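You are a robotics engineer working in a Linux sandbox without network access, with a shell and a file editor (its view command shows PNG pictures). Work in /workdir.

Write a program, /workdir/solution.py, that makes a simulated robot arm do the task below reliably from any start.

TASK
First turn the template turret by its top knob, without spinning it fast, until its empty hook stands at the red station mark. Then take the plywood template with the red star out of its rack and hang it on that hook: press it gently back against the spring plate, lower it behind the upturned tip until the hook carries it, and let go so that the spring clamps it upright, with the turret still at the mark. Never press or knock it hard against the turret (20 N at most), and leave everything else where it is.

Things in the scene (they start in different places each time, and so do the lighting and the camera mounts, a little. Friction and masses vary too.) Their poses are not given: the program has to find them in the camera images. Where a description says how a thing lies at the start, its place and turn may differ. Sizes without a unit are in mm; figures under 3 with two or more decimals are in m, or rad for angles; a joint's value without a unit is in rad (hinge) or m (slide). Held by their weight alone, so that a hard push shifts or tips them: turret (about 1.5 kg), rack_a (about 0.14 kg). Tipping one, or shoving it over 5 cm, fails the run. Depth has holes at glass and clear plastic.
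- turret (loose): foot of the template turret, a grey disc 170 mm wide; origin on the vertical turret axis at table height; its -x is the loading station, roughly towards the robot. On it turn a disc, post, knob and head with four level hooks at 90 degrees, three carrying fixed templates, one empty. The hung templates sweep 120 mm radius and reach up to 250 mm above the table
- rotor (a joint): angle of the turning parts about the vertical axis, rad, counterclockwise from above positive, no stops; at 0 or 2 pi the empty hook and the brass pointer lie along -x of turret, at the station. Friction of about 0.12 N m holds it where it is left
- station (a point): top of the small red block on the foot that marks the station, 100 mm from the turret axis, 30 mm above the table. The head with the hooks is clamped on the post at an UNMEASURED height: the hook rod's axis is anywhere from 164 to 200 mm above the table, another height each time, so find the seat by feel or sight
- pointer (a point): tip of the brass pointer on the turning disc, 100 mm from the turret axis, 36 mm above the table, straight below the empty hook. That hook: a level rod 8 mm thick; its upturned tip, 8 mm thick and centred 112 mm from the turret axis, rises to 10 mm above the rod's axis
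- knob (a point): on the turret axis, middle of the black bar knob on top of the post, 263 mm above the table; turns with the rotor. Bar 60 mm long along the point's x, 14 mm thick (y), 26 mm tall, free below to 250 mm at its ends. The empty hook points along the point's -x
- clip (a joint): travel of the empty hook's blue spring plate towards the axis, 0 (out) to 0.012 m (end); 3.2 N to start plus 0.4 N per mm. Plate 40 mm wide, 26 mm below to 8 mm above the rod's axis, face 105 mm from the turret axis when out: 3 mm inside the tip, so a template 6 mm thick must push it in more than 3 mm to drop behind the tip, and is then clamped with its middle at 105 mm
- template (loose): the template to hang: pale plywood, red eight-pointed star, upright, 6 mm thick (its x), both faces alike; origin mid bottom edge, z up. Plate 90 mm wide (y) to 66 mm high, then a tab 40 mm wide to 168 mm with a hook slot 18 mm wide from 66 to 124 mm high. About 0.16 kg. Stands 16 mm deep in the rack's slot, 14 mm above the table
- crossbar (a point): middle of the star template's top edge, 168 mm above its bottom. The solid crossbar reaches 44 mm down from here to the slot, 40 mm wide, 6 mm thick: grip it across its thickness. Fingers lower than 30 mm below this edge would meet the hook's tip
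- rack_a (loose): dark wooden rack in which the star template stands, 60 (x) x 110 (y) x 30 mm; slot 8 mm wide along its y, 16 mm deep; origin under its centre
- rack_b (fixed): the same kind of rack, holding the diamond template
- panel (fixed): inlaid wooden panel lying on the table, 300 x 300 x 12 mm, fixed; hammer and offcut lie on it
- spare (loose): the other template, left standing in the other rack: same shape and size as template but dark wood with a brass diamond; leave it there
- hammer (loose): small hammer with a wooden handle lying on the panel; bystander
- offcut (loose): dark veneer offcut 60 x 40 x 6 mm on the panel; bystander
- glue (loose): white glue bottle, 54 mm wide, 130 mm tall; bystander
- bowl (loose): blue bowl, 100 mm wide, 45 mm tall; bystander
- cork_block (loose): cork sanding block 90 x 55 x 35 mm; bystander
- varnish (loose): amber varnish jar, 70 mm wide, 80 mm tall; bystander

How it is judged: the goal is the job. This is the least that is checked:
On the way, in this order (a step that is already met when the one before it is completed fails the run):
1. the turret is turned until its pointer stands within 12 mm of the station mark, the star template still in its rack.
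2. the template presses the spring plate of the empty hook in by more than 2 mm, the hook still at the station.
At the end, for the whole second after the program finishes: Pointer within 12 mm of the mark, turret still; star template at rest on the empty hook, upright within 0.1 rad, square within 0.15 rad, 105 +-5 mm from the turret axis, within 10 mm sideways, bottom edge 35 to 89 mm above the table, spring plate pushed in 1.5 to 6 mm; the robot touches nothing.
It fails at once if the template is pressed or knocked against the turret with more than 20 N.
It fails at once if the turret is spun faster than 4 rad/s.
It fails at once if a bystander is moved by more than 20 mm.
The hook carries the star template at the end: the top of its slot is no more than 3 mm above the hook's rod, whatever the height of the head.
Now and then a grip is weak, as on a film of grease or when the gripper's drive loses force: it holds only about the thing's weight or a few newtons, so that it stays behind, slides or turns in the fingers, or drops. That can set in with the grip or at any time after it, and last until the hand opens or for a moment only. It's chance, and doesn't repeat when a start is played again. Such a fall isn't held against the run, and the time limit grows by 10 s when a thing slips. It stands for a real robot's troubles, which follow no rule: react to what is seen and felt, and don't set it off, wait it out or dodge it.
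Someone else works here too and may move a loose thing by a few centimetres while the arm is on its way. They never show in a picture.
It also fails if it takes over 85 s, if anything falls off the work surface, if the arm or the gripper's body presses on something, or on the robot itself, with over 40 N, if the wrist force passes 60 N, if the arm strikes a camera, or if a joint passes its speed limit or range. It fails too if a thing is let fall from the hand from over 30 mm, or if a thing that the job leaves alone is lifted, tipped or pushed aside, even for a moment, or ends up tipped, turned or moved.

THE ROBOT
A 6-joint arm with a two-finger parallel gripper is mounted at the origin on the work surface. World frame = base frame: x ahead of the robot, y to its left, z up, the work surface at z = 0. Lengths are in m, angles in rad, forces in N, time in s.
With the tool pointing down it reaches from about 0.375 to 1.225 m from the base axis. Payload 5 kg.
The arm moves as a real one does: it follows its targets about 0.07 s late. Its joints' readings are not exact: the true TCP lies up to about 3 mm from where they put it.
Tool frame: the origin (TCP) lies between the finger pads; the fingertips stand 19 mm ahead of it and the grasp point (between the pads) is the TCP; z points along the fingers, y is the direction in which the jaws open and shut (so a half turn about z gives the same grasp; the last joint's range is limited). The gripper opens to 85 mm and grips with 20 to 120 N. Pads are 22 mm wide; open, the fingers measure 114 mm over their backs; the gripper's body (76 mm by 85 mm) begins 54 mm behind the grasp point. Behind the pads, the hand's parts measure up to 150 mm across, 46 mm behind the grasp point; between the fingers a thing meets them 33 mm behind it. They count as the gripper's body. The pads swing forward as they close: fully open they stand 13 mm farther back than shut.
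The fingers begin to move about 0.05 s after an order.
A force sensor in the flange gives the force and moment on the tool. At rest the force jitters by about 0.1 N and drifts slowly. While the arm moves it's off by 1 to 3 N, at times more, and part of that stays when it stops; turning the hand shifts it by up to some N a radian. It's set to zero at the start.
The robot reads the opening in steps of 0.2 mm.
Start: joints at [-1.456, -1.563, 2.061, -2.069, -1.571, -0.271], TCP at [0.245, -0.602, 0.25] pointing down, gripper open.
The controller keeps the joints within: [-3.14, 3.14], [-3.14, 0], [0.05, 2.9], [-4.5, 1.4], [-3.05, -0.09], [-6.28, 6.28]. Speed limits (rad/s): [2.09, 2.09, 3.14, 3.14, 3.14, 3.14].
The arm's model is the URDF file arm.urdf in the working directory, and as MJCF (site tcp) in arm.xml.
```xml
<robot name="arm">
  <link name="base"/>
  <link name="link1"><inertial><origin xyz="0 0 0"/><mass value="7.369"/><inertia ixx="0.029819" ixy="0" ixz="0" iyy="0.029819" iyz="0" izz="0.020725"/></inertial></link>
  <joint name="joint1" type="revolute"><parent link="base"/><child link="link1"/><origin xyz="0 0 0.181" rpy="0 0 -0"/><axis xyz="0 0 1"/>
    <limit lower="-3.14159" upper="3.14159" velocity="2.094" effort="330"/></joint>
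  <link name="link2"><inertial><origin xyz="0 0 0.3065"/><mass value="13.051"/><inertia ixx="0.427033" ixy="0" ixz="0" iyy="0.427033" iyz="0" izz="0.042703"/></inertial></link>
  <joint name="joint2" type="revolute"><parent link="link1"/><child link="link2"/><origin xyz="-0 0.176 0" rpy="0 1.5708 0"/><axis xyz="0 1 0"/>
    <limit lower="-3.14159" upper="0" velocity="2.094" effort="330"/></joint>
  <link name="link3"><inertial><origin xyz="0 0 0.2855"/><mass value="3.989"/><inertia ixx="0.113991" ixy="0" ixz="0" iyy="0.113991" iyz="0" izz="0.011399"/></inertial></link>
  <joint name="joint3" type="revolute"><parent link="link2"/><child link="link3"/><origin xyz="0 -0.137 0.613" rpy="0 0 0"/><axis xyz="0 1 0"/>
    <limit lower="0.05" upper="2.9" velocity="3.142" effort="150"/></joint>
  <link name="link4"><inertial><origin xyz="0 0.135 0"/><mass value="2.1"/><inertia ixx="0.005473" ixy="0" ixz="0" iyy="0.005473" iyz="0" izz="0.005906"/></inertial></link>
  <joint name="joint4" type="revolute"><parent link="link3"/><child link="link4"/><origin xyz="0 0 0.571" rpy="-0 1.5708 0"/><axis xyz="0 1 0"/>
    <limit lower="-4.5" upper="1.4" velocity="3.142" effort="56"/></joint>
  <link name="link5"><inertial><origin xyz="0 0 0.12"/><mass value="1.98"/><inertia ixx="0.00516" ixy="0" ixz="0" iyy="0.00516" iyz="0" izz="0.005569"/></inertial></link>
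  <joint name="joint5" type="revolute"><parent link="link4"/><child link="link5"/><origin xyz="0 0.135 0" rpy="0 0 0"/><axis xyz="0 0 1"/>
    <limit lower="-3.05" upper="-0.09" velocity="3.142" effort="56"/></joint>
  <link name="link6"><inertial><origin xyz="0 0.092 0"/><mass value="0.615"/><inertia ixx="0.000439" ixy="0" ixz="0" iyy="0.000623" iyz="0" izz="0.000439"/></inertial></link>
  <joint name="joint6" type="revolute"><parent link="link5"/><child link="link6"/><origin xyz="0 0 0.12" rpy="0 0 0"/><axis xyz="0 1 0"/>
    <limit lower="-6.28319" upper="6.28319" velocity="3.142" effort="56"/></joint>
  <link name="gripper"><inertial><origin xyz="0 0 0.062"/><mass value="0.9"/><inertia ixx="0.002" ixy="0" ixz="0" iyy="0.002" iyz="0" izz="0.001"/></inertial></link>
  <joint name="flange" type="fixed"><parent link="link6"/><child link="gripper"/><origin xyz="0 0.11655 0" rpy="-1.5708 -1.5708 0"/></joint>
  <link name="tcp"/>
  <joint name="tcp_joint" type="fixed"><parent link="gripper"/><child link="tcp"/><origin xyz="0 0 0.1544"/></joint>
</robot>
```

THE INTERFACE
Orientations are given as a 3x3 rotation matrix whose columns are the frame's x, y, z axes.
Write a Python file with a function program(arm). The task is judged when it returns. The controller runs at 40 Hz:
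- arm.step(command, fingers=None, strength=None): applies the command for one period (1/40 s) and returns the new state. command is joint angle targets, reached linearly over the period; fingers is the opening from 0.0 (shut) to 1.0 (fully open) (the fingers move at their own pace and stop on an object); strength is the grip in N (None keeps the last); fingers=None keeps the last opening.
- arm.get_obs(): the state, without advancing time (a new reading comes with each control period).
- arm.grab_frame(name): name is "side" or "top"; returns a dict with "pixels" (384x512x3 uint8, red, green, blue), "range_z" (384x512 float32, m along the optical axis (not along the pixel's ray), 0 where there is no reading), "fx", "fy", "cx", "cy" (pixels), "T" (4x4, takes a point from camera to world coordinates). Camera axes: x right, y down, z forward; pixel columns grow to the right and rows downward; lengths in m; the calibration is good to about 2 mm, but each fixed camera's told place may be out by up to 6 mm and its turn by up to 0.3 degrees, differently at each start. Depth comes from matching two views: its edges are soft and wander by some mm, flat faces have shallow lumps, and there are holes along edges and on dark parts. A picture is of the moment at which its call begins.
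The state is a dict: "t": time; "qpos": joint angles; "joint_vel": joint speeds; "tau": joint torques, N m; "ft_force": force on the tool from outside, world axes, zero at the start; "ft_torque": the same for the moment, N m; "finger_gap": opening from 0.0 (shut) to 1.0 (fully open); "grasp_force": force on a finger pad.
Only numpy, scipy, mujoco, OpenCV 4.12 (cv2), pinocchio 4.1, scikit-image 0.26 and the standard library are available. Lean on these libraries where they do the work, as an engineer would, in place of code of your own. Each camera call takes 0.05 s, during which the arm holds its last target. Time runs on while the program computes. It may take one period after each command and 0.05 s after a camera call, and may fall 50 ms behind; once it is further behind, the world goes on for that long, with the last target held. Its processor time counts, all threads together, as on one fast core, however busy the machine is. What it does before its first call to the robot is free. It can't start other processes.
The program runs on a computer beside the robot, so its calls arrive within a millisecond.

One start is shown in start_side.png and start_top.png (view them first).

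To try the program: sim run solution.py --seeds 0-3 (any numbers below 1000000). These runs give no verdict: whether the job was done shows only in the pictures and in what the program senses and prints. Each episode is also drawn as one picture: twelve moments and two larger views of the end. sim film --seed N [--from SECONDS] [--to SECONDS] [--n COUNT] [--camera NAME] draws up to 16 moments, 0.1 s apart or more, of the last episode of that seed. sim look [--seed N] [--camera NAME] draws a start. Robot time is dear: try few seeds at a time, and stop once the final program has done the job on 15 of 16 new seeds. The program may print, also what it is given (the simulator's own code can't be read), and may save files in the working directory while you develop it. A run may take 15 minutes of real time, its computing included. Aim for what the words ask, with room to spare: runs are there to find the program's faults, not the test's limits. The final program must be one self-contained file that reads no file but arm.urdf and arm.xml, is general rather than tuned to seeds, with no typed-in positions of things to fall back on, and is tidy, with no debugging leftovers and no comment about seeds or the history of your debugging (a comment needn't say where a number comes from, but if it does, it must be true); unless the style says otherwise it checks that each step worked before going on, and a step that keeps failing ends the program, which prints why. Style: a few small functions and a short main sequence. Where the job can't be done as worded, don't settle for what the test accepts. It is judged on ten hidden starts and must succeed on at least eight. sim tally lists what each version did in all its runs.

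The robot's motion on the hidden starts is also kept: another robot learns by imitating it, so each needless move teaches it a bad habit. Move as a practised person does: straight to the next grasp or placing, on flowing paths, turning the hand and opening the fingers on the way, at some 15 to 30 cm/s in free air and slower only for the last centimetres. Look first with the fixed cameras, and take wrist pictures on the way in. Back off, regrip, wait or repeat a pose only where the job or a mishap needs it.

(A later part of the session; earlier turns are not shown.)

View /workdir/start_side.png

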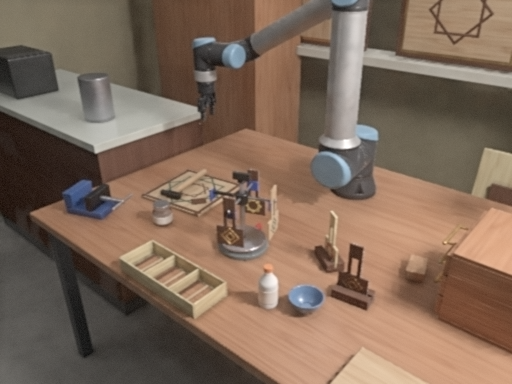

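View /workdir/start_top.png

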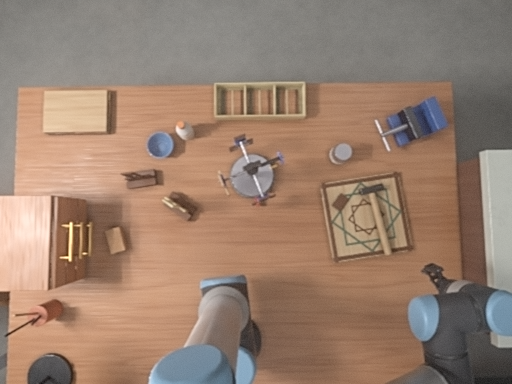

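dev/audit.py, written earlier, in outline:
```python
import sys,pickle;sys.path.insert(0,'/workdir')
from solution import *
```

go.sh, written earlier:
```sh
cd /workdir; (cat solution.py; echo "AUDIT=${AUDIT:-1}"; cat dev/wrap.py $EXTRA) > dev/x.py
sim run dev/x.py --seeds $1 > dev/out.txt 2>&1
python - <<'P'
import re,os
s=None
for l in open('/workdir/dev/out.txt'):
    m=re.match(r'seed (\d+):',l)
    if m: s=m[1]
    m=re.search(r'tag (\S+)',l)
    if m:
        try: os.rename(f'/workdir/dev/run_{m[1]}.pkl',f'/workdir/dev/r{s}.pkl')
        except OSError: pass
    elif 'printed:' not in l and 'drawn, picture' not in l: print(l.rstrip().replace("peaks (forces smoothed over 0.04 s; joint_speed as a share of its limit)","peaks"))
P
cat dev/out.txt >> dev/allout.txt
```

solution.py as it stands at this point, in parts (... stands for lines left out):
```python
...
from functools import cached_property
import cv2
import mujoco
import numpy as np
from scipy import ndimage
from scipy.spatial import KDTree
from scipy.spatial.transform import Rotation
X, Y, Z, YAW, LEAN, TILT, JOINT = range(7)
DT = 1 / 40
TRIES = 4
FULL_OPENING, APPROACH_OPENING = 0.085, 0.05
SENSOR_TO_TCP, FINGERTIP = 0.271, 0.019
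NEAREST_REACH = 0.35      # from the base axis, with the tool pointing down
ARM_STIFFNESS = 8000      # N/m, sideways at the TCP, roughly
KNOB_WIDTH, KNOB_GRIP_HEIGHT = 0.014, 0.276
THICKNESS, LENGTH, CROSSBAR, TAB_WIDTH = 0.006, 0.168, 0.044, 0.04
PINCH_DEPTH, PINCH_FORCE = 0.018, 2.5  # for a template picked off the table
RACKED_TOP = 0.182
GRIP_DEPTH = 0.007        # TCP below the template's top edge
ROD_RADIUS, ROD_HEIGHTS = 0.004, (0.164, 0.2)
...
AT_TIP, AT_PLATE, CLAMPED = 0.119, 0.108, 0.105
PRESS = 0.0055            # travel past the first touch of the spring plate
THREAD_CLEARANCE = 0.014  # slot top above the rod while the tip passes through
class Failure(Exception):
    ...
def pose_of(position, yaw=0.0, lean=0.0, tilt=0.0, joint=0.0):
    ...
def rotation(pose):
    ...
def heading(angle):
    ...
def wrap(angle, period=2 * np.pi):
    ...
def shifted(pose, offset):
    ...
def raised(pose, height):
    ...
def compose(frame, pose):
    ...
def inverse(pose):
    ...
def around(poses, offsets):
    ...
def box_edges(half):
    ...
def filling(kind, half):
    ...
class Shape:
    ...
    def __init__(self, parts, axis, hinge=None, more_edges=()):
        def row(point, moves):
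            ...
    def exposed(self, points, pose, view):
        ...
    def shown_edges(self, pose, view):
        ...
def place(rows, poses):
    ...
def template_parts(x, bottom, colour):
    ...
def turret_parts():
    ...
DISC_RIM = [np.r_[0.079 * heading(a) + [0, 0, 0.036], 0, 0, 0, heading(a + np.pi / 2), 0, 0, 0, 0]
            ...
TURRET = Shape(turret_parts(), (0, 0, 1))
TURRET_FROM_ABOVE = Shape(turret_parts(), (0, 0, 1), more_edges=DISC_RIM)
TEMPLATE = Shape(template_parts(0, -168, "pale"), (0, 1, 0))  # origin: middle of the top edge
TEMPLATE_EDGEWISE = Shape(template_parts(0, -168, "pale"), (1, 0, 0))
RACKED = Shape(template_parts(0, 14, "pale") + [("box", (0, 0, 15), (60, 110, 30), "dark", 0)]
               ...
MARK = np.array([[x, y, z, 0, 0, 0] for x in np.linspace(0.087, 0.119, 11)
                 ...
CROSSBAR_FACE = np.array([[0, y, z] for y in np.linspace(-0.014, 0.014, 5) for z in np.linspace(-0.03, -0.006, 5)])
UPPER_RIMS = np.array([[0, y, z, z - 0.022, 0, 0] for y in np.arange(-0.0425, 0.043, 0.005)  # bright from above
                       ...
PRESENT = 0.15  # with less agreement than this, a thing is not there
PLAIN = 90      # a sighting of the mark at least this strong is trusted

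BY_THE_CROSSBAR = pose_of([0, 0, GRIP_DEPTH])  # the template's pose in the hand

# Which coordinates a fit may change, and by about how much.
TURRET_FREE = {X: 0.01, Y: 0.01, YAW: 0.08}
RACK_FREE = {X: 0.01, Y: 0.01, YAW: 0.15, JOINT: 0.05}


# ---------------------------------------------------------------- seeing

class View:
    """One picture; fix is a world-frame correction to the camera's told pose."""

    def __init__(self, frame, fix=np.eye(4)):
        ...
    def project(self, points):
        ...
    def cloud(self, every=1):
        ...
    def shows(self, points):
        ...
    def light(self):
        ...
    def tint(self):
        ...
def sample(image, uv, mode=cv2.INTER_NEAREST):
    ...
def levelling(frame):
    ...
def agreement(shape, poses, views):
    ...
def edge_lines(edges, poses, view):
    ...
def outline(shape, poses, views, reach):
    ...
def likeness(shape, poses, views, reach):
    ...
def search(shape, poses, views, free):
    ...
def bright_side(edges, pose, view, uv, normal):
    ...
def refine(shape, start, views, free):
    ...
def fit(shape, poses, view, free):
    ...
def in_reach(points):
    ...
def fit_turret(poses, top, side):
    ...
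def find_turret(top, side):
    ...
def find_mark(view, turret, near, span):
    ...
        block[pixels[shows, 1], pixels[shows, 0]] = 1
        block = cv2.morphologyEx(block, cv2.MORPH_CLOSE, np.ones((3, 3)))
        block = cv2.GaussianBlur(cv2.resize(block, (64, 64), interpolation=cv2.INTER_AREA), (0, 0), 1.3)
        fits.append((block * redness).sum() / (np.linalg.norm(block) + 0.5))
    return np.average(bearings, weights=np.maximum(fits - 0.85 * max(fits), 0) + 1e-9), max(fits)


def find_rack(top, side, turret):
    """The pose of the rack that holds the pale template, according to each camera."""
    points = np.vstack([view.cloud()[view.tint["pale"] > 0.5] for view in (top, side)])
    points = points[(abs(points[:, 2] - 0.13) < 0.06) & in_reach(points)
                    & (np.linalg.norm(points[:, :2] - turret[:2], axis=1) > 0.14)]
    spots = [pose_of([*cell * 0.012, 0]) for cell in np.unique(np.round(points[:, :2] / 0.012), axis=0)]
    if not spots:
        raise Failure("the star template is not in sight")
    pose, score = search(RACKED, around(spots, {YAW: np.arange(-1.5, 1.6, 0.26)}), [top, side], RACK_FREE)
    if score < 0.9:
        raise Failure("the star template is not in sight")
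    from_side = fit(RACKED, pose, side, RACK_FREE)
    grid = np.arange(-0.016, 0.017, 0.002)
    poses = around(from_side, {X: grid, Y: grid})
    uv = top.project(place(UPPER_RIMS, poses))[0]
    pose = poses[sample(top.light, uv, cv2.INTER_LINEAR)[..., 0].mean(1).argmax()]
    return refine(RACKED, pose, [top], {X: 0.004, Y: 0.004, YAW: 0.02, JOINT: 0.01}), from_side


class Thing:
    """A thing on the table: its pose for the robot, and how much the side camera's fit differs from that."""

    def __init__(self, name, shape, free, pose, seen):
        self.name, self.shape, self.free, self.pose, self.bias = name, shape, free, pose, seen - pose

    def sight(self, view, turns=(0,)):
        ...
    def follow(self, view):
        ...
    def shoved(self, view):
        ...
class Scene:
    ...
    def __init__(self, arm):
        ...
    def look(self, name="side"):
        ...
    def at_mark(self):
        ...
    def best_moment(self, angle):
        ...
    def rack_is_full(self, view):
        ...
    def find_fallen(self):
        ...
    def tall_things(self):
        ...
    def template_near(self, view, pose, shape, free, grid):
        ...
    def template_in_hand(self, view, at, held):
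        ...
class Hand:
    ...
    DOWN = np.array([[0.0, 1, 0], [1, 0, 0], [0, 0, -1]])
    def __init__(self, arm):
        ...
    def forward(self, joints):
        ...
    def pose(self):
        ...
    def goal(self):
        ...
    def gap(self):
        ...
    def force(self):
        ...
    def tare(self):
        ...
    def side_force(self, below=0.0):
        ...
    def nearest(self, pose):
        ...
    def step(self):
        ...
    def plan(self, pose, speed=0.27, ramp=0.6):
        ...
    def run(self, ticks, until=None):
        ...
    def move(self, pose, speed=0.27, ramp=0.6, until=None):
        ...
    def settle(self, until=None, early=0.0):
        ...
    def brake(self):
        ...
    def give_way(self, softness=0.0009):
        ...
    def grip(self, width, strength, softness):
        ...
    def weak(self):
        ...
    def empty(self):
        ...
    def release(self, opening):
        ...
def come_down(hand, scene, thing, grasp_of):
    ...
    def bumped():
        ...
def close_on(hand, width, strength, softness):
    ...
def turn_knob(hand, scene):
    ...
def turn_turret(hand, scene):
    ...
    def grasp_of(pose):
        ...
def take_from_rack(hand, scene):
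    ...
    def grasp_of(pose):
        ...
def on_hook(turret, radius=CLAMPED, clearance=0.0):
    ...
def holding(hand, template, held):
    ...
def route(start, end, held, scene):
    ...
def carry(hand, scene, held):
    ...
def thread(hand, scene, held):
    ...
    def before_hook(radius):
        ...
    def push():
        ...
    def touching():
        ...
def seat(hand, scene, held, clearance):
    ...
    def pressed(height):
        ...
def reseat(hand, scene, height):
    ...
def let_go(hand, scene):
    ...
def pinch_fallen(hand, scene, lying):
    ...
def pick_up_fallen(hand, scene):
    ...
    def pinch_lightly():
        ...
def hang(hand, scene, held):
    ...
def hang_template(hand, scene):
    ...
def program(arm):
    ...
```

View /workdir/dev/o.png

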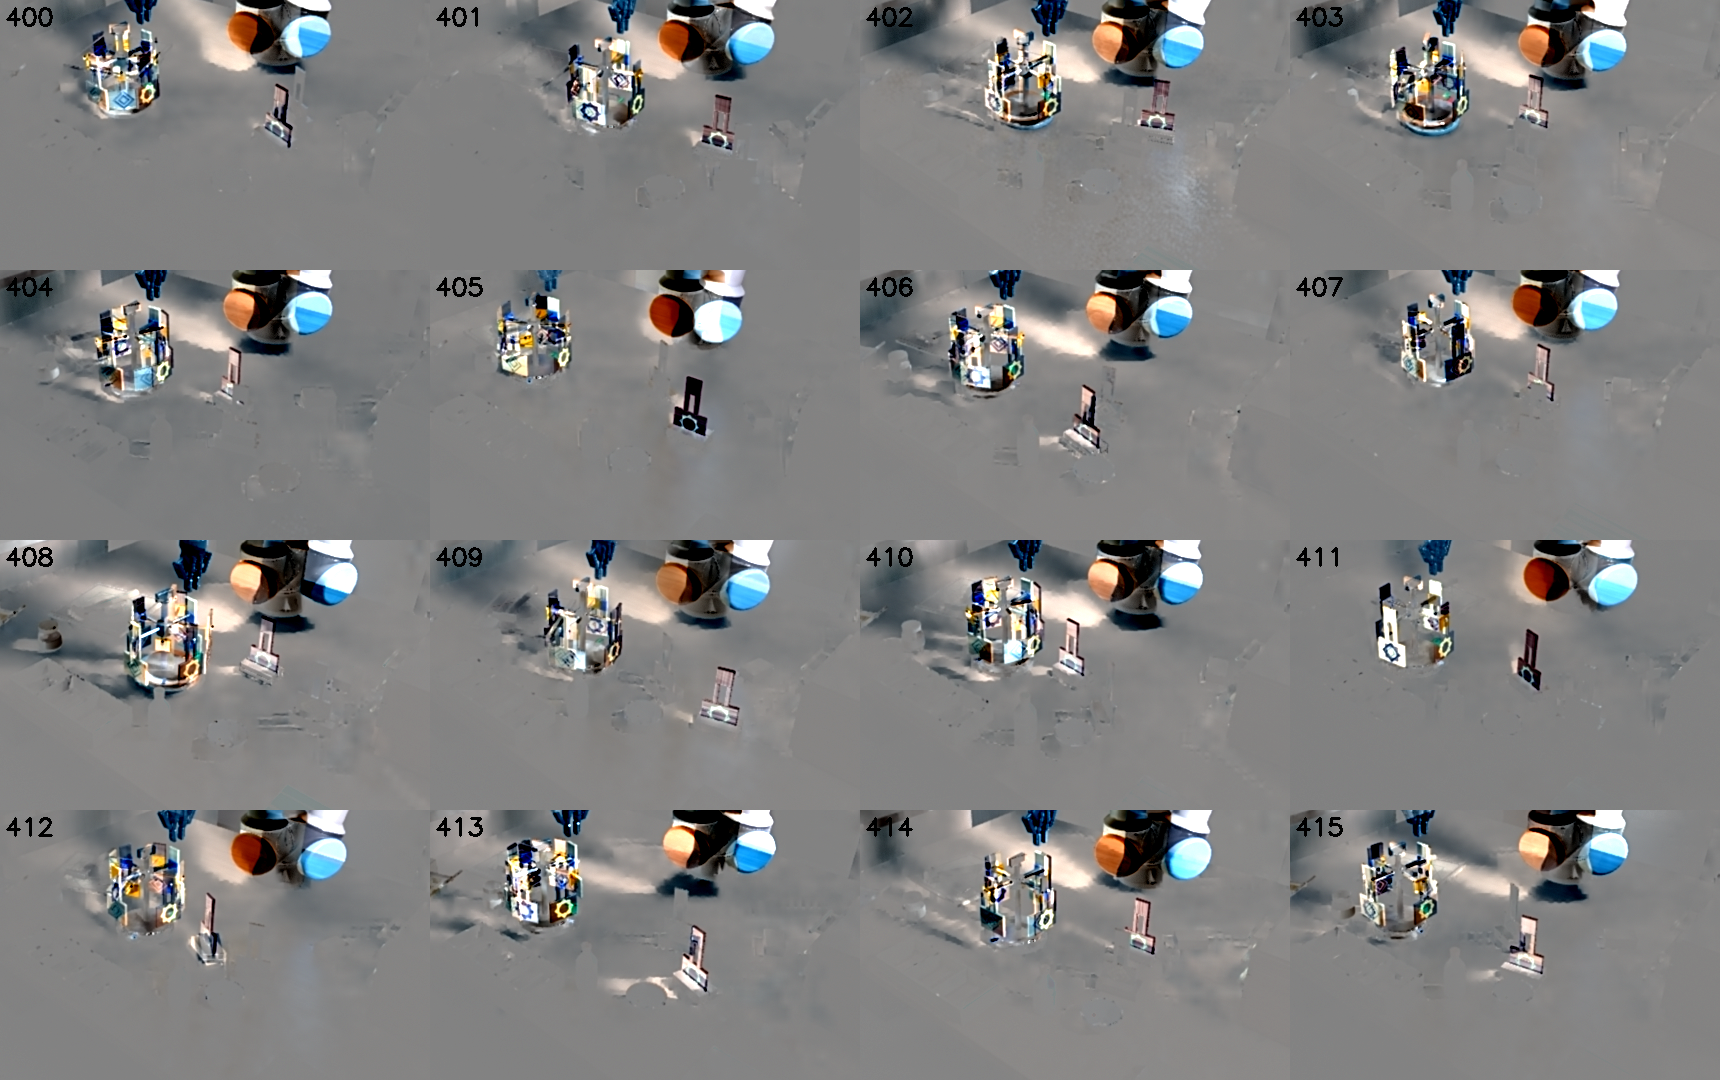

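```bash
cd /workdir && bash dev/go.sh 412; python dev/plot.py 412:9:14; cp dev/o.png dev/o1.png; cat > dev/rackv.py <<'E'
import sys,pickle;sys.path.insert(0,'dev')
from audit import *
T=[]
for s in sys.argv[1:]:
    F=pickle.load(open(f'dev/r{s}.pkl','rb'))['frames'];top,side=[View(f,levelling(f)) for n,o,f in F[:2]]
    a,b=find_turret(top,side);rt,rs=find_rack(top,side,a);print(s,rt*1e3,rs*1e3,(b-a)*1e3)
    row=[crop(v,p[:3]+[0,0,.09],r,400,m) for v,p,r in((top,rt,28),(side,rs,40)) for m in([],[place(RACKED.shown_edges(p,v)[::2],p)])]
    T.append(np.hstack(row))
cv2.imwrite('dev/o.png',np.vstack(T))
E
python dev/rackv.py 412 333 304
```

View /workdir/dev/o.png

View /workdir/dev/o1.png

```text
seed 412: ran (20.99 s, 0.34 s of it while the program computed)
  peaks: {'wrist_N': 8.53, 'joint_speed': 0.51}
     0.00 mark 2.971 (near 2.971) 143
    turret [ 596.9 -101.1  400.   200. ] bias [  1.6 -10.5  15.8   0. ] turn 2.59 rack [ 541.8   98.6 -835.    75.4] bias [ 13.6  13.1  13.  -12.3]
     5.12 grip True gap 13.1 F 31
     7.52 axis-est [-0.  -1.1] hand-axis [-0.4  0. ]
     7.57 sight turret [ -0.2   0.1 -23.4   0. ]
     9.44 sight template's rack [-1.9 -0.9  1.1  6.7]
    10.22 mark 2.957 (near 2.988) 40
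    10.22 at_mark True -0.0 mm
    11.12 grip True gap 4.7 F 59
    11.54 route [array([492.6,  33.9, 231. ]), array([443. , -29.1, 239. ]), array([424. , -75.2, 255. ])]
    12.97 sight turret [ -0.2  -0.1 -21.    0. ]
    12.97 template_near [-0.  19.   1.3  0.  18.9]
    12.97 template_near [-0.   1.7  0.2  0.  -0. ]
    13.57 sight turret [ -0.    0.1 -20.7   0. ]
    13.57 template_near [-0.  -2.4  0.3  0.  25.9]
    13.57 template_near [-0.   2.4  0.5  0.  -0. ]
    14.92 sight turret [ -0.3  -0.3 -21.6   0. ]
    14.92 thread True radius 107.5
    16.54 seat True dz 0.1 [-7.1  0.4  8.5]
    17.44 sight turret [  0.   -0.2 -20.1   0. ]
    17.44 template_near [ 0.  -0.2  0.5  0.   0. ]
    17.44 END
    audit top-robot [-0.1 -0.4  0.8]
1 run
412 [ 537.1   97.4    0.  -835.     0.     0.    75.4] [ 555.4  111.7    0.  -822.     0.     0.    63.1] [ 5.8 -9.8  0.  31.5  0.   0.   0. ]
333 [ 578.5  184.8    0.  -590.     0.     0.   -39.5] [ 569.4  192.1    0.  -612.7    0.     0.   -15.6] [-7.8 -3.   0.  -9.1  0.   0.   0. ]
304 [ 635.1  186.5    0.  -508.2    0.     0.    -9.6] [ 634.9  186.1    0.  -516.4    0.     0.     1. ] [0.2 1.5 0.  3.8 0.  0.  0. ]
```

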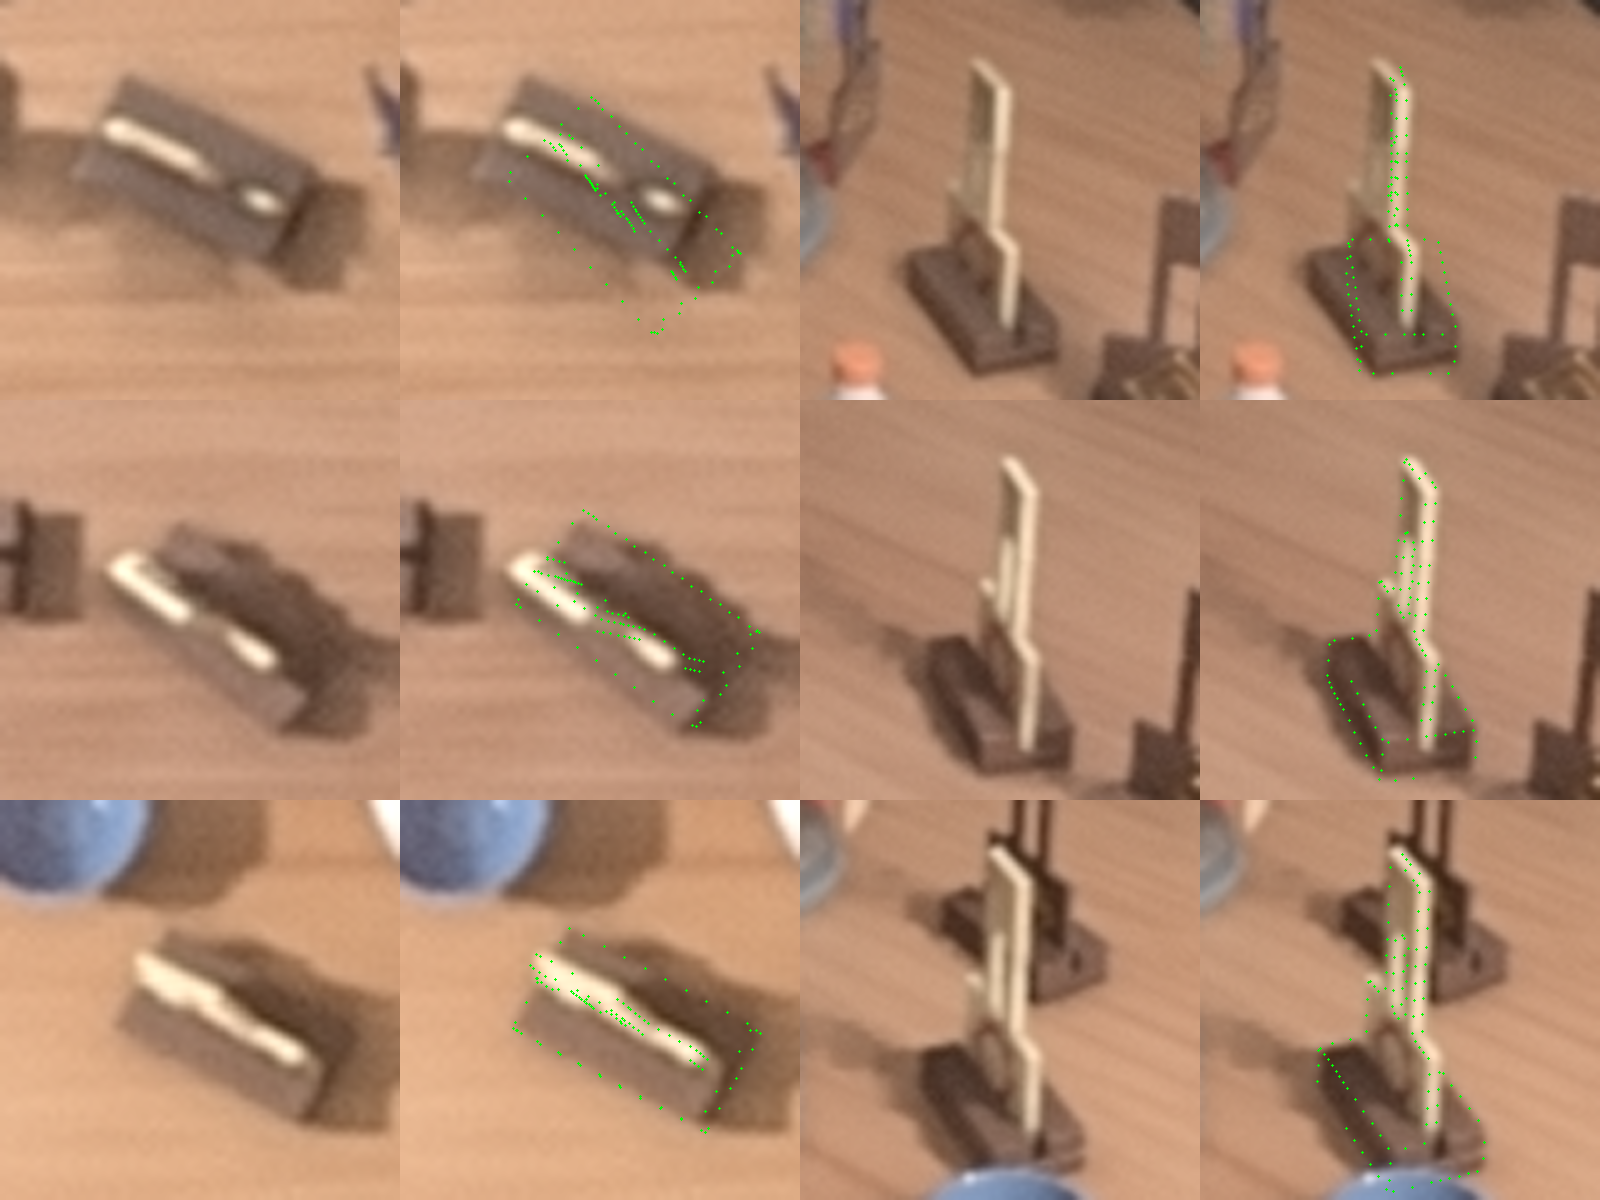

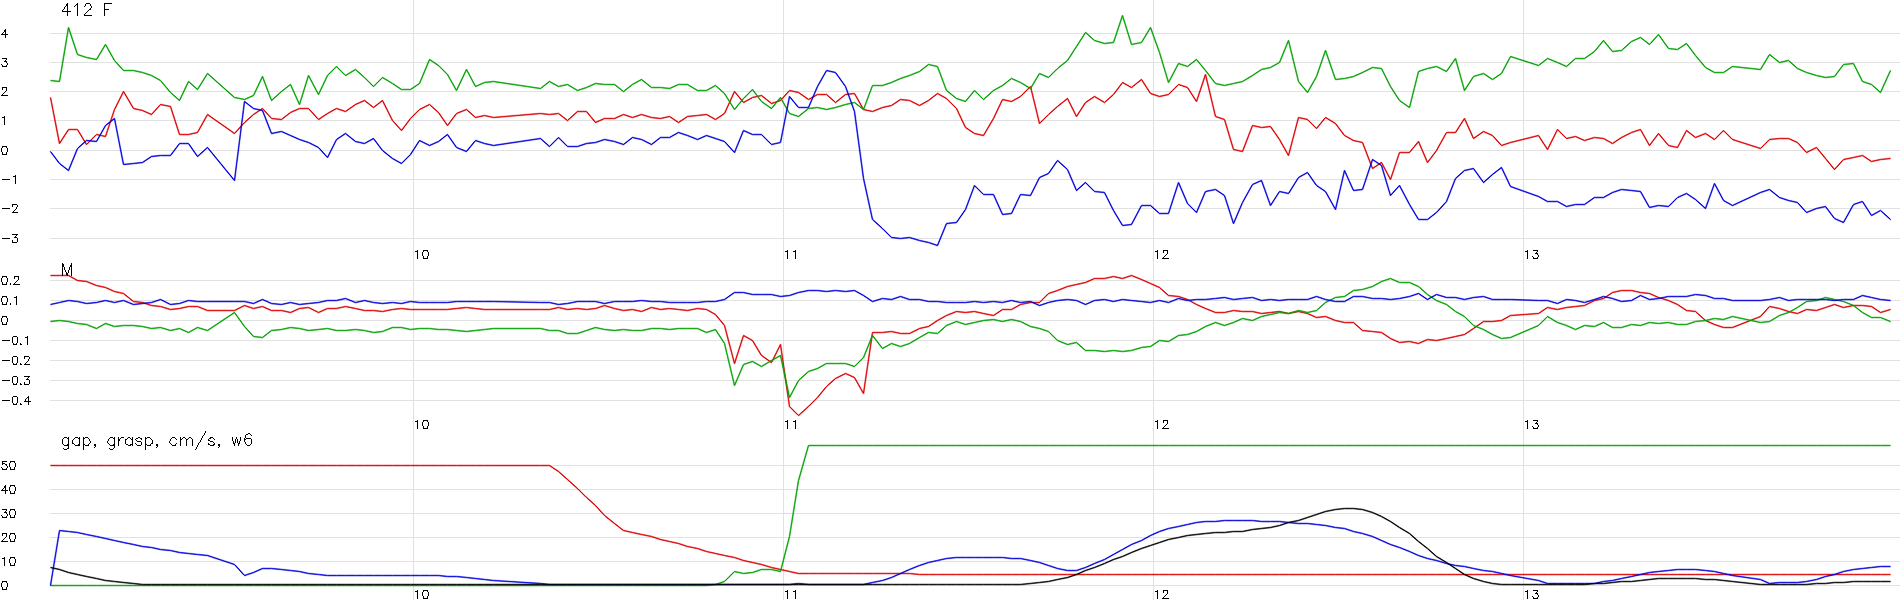

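```bash
cd /workdir && cp solution.py dev/v19.py && python - <<'E'
s=open('solution.py').read()
i=s.index('def find_rack');j=s.index('class Thing')
s=s[:i]+'''def fit_rack(guess, top, side):
    """How well the rack fits near this guess, and its fit in each camera."""
    grid = np.arange(-0.018, 0.019, 0.006)
    from_side = fit(RACKED, around(guess, {X: grid, Y: grid}), side, UPRIGHT_FREE)
    grid = np.arange(-0.016, 0.017, 0.002)
    poses = around(from_side, {X: grid, Y: grid})
    rims = sample(top.light, top.project(place(UPPER_RIMS, poses))[0], cv2.INTER_LINEAR)[..., 0].mean(1)
    from_top = refine(RACKED, poses[rims.argmax()], [top], {X: 0.004, Y: 0.004, YAW: 0.02})
    score = likeness(RACKED, from_top[None], [top], 0.8) + likeness(RACKED, from_side[None], [side], 0.8)
    return score[0] + rims.max(), from_top, from_side


def find_rack(top, side, turret):
    """The pose of the rack that holds the pale template, according to each camera."""
    points = np.vstack([view.cloud()[view.tint["pale"] > 0.5] for view in (top, side)])
    points = points[(abs(points[:, 2] - 0.13) < 0.06) & in_reach(points)
                    & (np.linalg.norm(points[:, :2] - turret[:2], axis=1) > 0.14)]
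    spots = [pose_of([*cell * 0.012, 0]) for cell in np.unique(np.round(points[:, :2] / 0.012), axis=0)]
    if not spots:
        raise Failure("the star template is not in sight")
    pose, score = search(RACKED, around(spots, {YAW: np.arange(-1.5, 1.6, 0.26)}), [top, side], UPRIGHT_FREE)
    if score < 0.9:
        raise Failure("the star template is not in sight")
    fits = [fit_rack(guess, top, side) for guess in around(pose, {YAW: np.linspace(-0.5, 0.5, 5)})]
    return max(fits, key=lambda found: found[0])[1:]


'''+s[j:]
s=s.replace('RACK_FREE = {X: 0.01, Y: 0.01, YAW: 0.15, JOINT: 0.05}\n','UPRIGHT_FREE = {X: 0.01, Y: 0.01, YAW: 0.15}\nRACK_FREE = UPRIGHT_FREE | {JOINT: 0.05}\n')
open('solution.py','w').write(s)
E
cat > dev/rk2.py <<'E'
import sys,pickle,time;sys.path.insert(0,'dev')
from audit import *
import solution as S, v19
cv2.setNumThreads(1)
log=[];_f=S.fit_rack;S.fit_rack=lambda *a:(log.append(_f(*a)),log[-1])[1]
T=[]
for s in sys.argv[1:]:
    F=pickle.load(open(f'dev/r{s}.pkl','rb'))['frames'];top,side=[View(f,levelling(f)) for n,o,f in F[:2]]
    a,b=find_turret(top,side);log.clear();t=time.time();rt,rs=S.find_rack(top,side,a);t=time.time()-t
    ot,os_=v19.find_rack(top,side,a);best=max(l[0] for l in log);other=max([l[0] for l in log if abs(l[1][YAW]-rt[YAW])>.08],default=0)
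    loc=lambda d:np.r_[d[:3]@rotation(rt)[:,:2],d[3]]*1e3
    print(s,'%.2fs yaw %.2f n %d margin %.2f'%(t,rt[3],sum(abs(l[1][YAW]-rt[YAW])<.08 for l in log),best-other),'side-top',loc(rs-rt-(b-a)*[1,1,0,0,0,0,0]),'new-old',loc(rt-ot),'old lean %.0f %.0f'%(ot[6]*1e3,os_[6]*1e3))
    c=crop(top,rt[:3]+[0,0,.08],24,190,[place(RACKED.shown_edges(rt,top)[::4],rt)]);cv2.putText(c,s,(2,14),0,.5,(0,0,0),2);T.append(c)
T+=[T[0]*0]*(-len(T)%10);cv2.imwrite('dev/o.png',np.vstack([np.hstack(T[i:i+10]) for i in range(0,len(T),10)]))
E
python dev/rk2.py 412 204 $(seq 0 31) 102 103 $(seq 300 339)
```

View /workdir/dev/o.png

```text
412 0.13s yaw -0.47 n 3 margin 1.07 side-top [-1.2 -4.1 -9.7] new-old [ 14.   24.9 362.6] old lean 75 63
204 0.13s yaw -0.07 n 5 margin 9.07 side-top [ 1.5  0.6 -0.8] new-old [-0.2 -0.1  0.6] old lean -4 -10
0 0.15s yaw 0.28 n 5 margin 8.51 side-top [-4.7 -2.7  1.5] new-old [-0.  -0.3 -0.3] old lean 0 -13
1 0.12s yaw -0.04 n 4 margin 0.55 side-top [ 1.3 -1.  -9.4] new-old [ 0.8  0.  11.3] old lean 13 29
2 0.13s yaw -0.08 n 5 margin 8.60 side-top [-7.1 -0.1  2.8] new-old [-0.4  0.1  0.7] old lean -7 -13
3 0.12s yaw -0.60 n 4 margin 1.70 side-top [ 0.3  6.6 -5. ] new-old [-0.1  0.1 -0.1] old lean -1 -2
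4 0.14s yaw -0.12 n 5 margin 8.82 side-top [-2.6  5.8  3.6] new-old [-0.5 -0.1 -3.6] old lean -8 -12
5 0.13s yaw 0.25 n 5 margin 9.23 side-top [-9.  -1.8 17.7] new-old [ 0.2  0.  -0.3] old lean 4 -1
6 0.12s yaw -0.41 n 4 margin 2.23 side-top [ 1.8  6.7 10.7] new-old [-0.9  0.9  1.8] old lean -8 6
7 0.12s yaw -0.18 n 5 margin 8.44 side-top [-4.4  7.2  1.4] new-old [-2.  -0.1  3.5] old lean -18 -19
8 0.13s yaw -0.09 n 5 margin 8.59 side-top [-0.9 -5.1 -3.9] new-old [ 0.4 -0.  -0.6] old lean 5 2
9 0.14s yaw -0.40 n 4 margin 2.64 side-top [-6.1 -4.1  0. ] new-old [ 0.2 -0.  -0.1] old lean 2 3
10 0.14s yaw 0.27 n 5 margin 8.13 side-top [-7.8 -3.3  6.5] new-old [1.1 0.3 3.2] old lean 19 12
11 0.12s yaw 0.31 n 5 margin 8.42 side-top [5.5 3.6 0.9] new-old [ 0.7 -0.1  5.1] old lean 8 -2
12 0.14s yaw 0.33 n 5 margin 9.61 side-top [-6.   1.1  4.5] new-old [ 0.  -0.  17.3] old lean 1 -15
13 0.13s yaw 0.23 n 5 margin 8.39 side-top [-1.5  2.8  9.2] new-old [-1.1  0.1  9.2] old lean -8 -11
14 0.12s yaw -0.36 n 4 margin 2.30 side-top [4.1 1.2 8.5] new-old [-0.3 -0.3  1.4] old lean -4 9
15 0.15s yaw 0.63 n 5 margin 9.06 side-top [  0.6   0.6 -12.7] new-old [0.4 0.  0.1] old lean 6 -1
16 0.13s yaw -0.19 n 5 margin 9.55 side-top [-8.3 -4.9 14.2] new-old [ 0.7  0.2 -3.7] old lean 11 5
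17 0.13s yaw -0.24 n 5 margin 9.02 side-top [ -3.   -4.6 -17.9] new-old [-1.1 -0.8  2.8] old lean -9 -9
18 0.12s yaw -0.16 n 5 margin 8.88 side-top [  0.7   2.2 -14.2] new-old [-0.3  0.3  0.1] old lean -4 -5
19 0.16s yaw 0.07 n 5 margin 8.98 side-top [ 1.5 -1.8 -1.9] new-old [0.5 0.1 1.8] old lean 10 5
20 0.13s yaw -0.14 n 4 margin 1.54 side-top [-7.1 -3.8  6.2] new-old [-0.6  0.1 -0.9] old lean -9 -4
21 0.12s yaw 0.26 n 5 margin 9.06 side-top [ 1.9 -1.1 25.6] new-old [0.7 0.2 9.7] old lean 9 3
22 0.13s yaw -0.33 n 4 margin 1.45 side-top [-3.4  6.9  1.5] new-old [-0.8 -0.8  3.7] old lean -8 -3
23 0.12s yaw -0.01 n 5 margin 9.03 side-top [-3.4  0.3 -1.2] new-old [-0.2  0.  -0.6] old lean -2 0
24 0.12s yaw 0.03 n 5 margin 7.94 side-top [-2.5 -8.7 16.5] new-old [0.3 0.2 5. ] old lean 5 -1
25 0.12s yaw 0.30 n 5 margin 8.64 side-top [ -1.4   3.  -20. ] new-old [  0.2  -0.5 -14.6] old lean 4 -4
26 0.12s yaw -0.38 n 4 margin 1.37 side-top [-3.6  2.8 -3.9] new-old [-1.6  0.5  8.6] old lean -18 -9
27 0.12s yaw 0.01 n 5 margin 8.26 side-top [-0.4  6.2  1.3] new-old [-1.1 -0.1  3. ] old lean -13 -23
28 0.12s yaw -0.01 n 5 margin 8.58 side-top [ -4.   -8.5 -19.5] new-old [ 0.1  0.  -0.9] old lean 1 -0
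29 0.12s yaw -0.61 n 5 margin 8.49 side-top [-2.5  6.8 -6.7] new-old [-1.1 -0.3 -2. ] old lean -13 -17
30 0.15s yaw 0.05 n 5 margin 8.99 side-top [ 6.2  4.5 -3.8] new-old [0.9 0.2 0.9] old lean 9 4
31 0.16s yaw -0.15 n 5 margin 8.31 side-top [ 2.8 -0.1  8. ] new-old [-0.3  0.3 -3.8] old lean -5 8
102 0.12s yaw 0.28 n 5 margin 7.42 side-top [ 2.8 -0.2  4. ] new-old [-0.2 -0.   0.1] old lean -2 -2
103 0.15s yaw -0.21 n 4 margin 2.70 side-top [-0.7 -1.7 10.6] new-old [-0.6  0.1  2.5] old lean -8 4
300 0.16s yaw -0.35 n 5 margin 8.15 side-top [ -4.4  -5.  -18. ] new-old [-2.   1.  12.8] old lean -15 -7
301 0.14s yaw -0.23 n 5 margin 8.96 side-top [ 1.7  4.  -2.4] new-old [-0.  -0.5 -0.8] old lean -5 -14
302 0.13s yaw -0.10 n 5 margin 8.99 side-top [ -0.6  -3.2 -13.4] new-old [-0.2 -0.8 -2.1] old lean -3 12
303 0.14s yaw -0.25 n 5 margin 9.30 side-top [ -8.4 -10.3  -3.8] new-old [-0.4  0.1 -0.2] old lean -4 4
304 0.14s yaw -0.51 n 4 margin 1.65 side-top [ 1.2 -1.6 -8.5] new-old [-0.6 -0.3  1. ] old lean -10 1
305 0.14s yaw -0.22 n 5 margin 8.64 side-top [ 0.8 -4.8 -0.1] new-old [-0.1 -0.  -0.8] old lean -2 -2
306 0.14s yaw 0.12 n 5 margin 7.78 side-top [ 2.3 -0.9  4.9] new-old [0.  0.  5.5] old lean 1 8
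307 0.16s yaw -0.56 n 4 margin 1.14 side-top [-5.  -2.4 -3.2] new-old [-0.8 -0.6 -0.2] old lean -8 -5
308 0.14s yaw 0.12 n 4 margin 2.01 side-top [ 3.5  5.4 16. ] new-old [1.  0.  4.4] old lean 12 6
309 0.13s yaw -0.35 n 5 margin 8.37 side-top [-0.5  3.6 -7.1] new-old [-1.  -0.4  2.1] old lean -12 -9
310 0.17s yaw -0.51 n 4 margin 3.23 side-top [-4.   6.7  9.1] new-old [-1.6  0.1 -3.9] old lean -18 -19
311 0.15s yaw -0.15 n 5 margin 8.57 side-top [ 0.7 -7.2 -4.3] new-old [ 0.1  0.  -1.5] old lean 1 11
312 0.14s yaw 0.81 n 5 margin 8.53 side-top [-2.5  1.5  6.4] new-old [-0.2  0.5  4.8] old lean -2 -8
313 0.14s yaw -0.16 n 5 margin 8.01 side-top [ -4.2  -8.9 -13.9] new-old [ 0.  -0.3  5.1] old lean 1 12
314 0.14s yaw 0.12 n 5 margin 8.77 side-top [ 5.5  5.6 -0.8] new-old [ 0.4 -0.4 -0. ] old lean 5 3
315 0.14s yaw -0.33 n 4 margin 3.11 side-top [ 1.5  0.3 -3.1] new-old [-0.3  0.   1.5] old lean -3 5
316 0.14s yaw 0.19 n 5 margin 9.35 side-top [3.1 0.7 5.4] new-old [-0.5 -0.4  5.4] old lean -5 -12
317 0.13s yaw -0.40 n 4 margin 1.49 side-top [-2.1  4.9 -4.8] new-old [-0.8 -0.   1.2] old lean -12 -5
318 0.14s yaw -0.19 n 5 margin 8.61 side-top [-5.7 -2.6 -0.3] new-old [-0.8  0.  -6.6] old lean -11 -15
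319 0.16s yaw 0.04 n 4 margin 0.67 side-top [-1.2 -4.3 -4.3] new-old [  1.8   0.  -16.1] old lean 18 11
320 0.13s yaw 0.02 n 4 margin 3.04 side-top [-5.3 -8.3  3.9] new-old [-0.3  0.1 -5. ] old lean -3 -6
321 0.14s yaw 0.54 n 5 margin 8.75 side-top [-5.  -5.1 21.2] new-old [0.  0.2 0.3] old lean 0 -3
322 0.15s yaw 0.28 n 5 margin 9.30 side-top [ 0.7  1.1 -7. ] new-old [-0.5 -0.   3.7] old lean -1 -5
323 0.14s yaw -0.47 n 4 margin 1.69 side-top [ 0.2 -1.1 -2.1] new-old [-0.   0.   0.9] old lean -0 2
324 0.14s yaw 0.47 n 5 margin 7.57 side-top [ 2.3  5.9 11.9] new-old [-0.2 -1.2  9.3] old lean -3 -8
325 0.14s yaw 0.70 n 4 margin 2.39 side-top [5.9 3.1 3.5] new-old [ 0.3 -0.  -1.3] old lean 4 1
326 0.15s yaw -0.20 n 5 margin 8.97 side-top [-3.2  0.7 -9.1] new-old [-0.  -0.1  1.9] old lean 1 -5
327 0.15s yaw 0.24 n 5 margin 9.00 side-top [ -5.6  -3.  -14.2] new-old [  1.9  -0.2 -10.2] old lean 15 8
328 0.15s yaw 0.29 n 5 margin 8.41 side-top [10.1  8.1 -3. ] new-old [ 0.5 -0.   2.5] old lean 6 -11
329 0.16s yaw -0.16 n 5 margin 8.52 side-top [ 2.8  0.9 -1.2] new-old [-0.6 -0.2  0. ] old lean -8 -3
330 0.14s yaw 0.09 n 5 margin 8.77 side-top [ 0.7 -4.2  8.9] new-old [-0.8 -0.1 -4.1] old lean -7 -9
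331 0.15s yaw 0.17 n 5 margin 9.46 side-top [-1.6 -1.3 12.3] new-old [-0.8  0.1  6.6] old lean -7 -9
332 0.14s yaw 0.55 n 5 margin 8.05 side-top [-10.3  -5.8  12.7] new-old [ 0.4 -2.1 -3.8] old lean 3 5
333 0.15s yaw -0.61 n 4 margin 0.96 side-top [ -1.7   7.2 -10.6] new-old [ -6.3   0.9 -19.3] old lean -39 -16
334 0.13s yaw 0.42 n 5 margin 8.45 side-top [-2.3  4.3 -5.3] new-old [-0.  0.  2.] old lean -0 3
335 0.14s yaw 0.12 n 4 margin 1.93 side-top [-0.9 -3.4  0. ] new-old [ 0.6  0.5 -5.6] old lean 7 -1
336 0.14s yaw -0.25 n 5 margin 8.85 side-top [-2.  -6.7  8.9] new-old [ 0.5 -0.1 -1. ] old lean 4 7
337 0.14s yaw -0.16 n 5 margin 8.86 side-top [ 0.9  6.6 -4.3] new-old [-1.3 -0.1  1.8] old lean -14 -21
338 0.15s yaw 0.30 n 5 margin 8.12 side-top [ 2.4 -6.6  4.5] new-old [0.1 0.  2.2] old lean 1 12
339 0.15s yaw 0.14 n 5 margin 8.74 side-top [ 1.2  3.8 -0.3] new-old [-0.1 -0.3  3.5] old lean -0 -11
```

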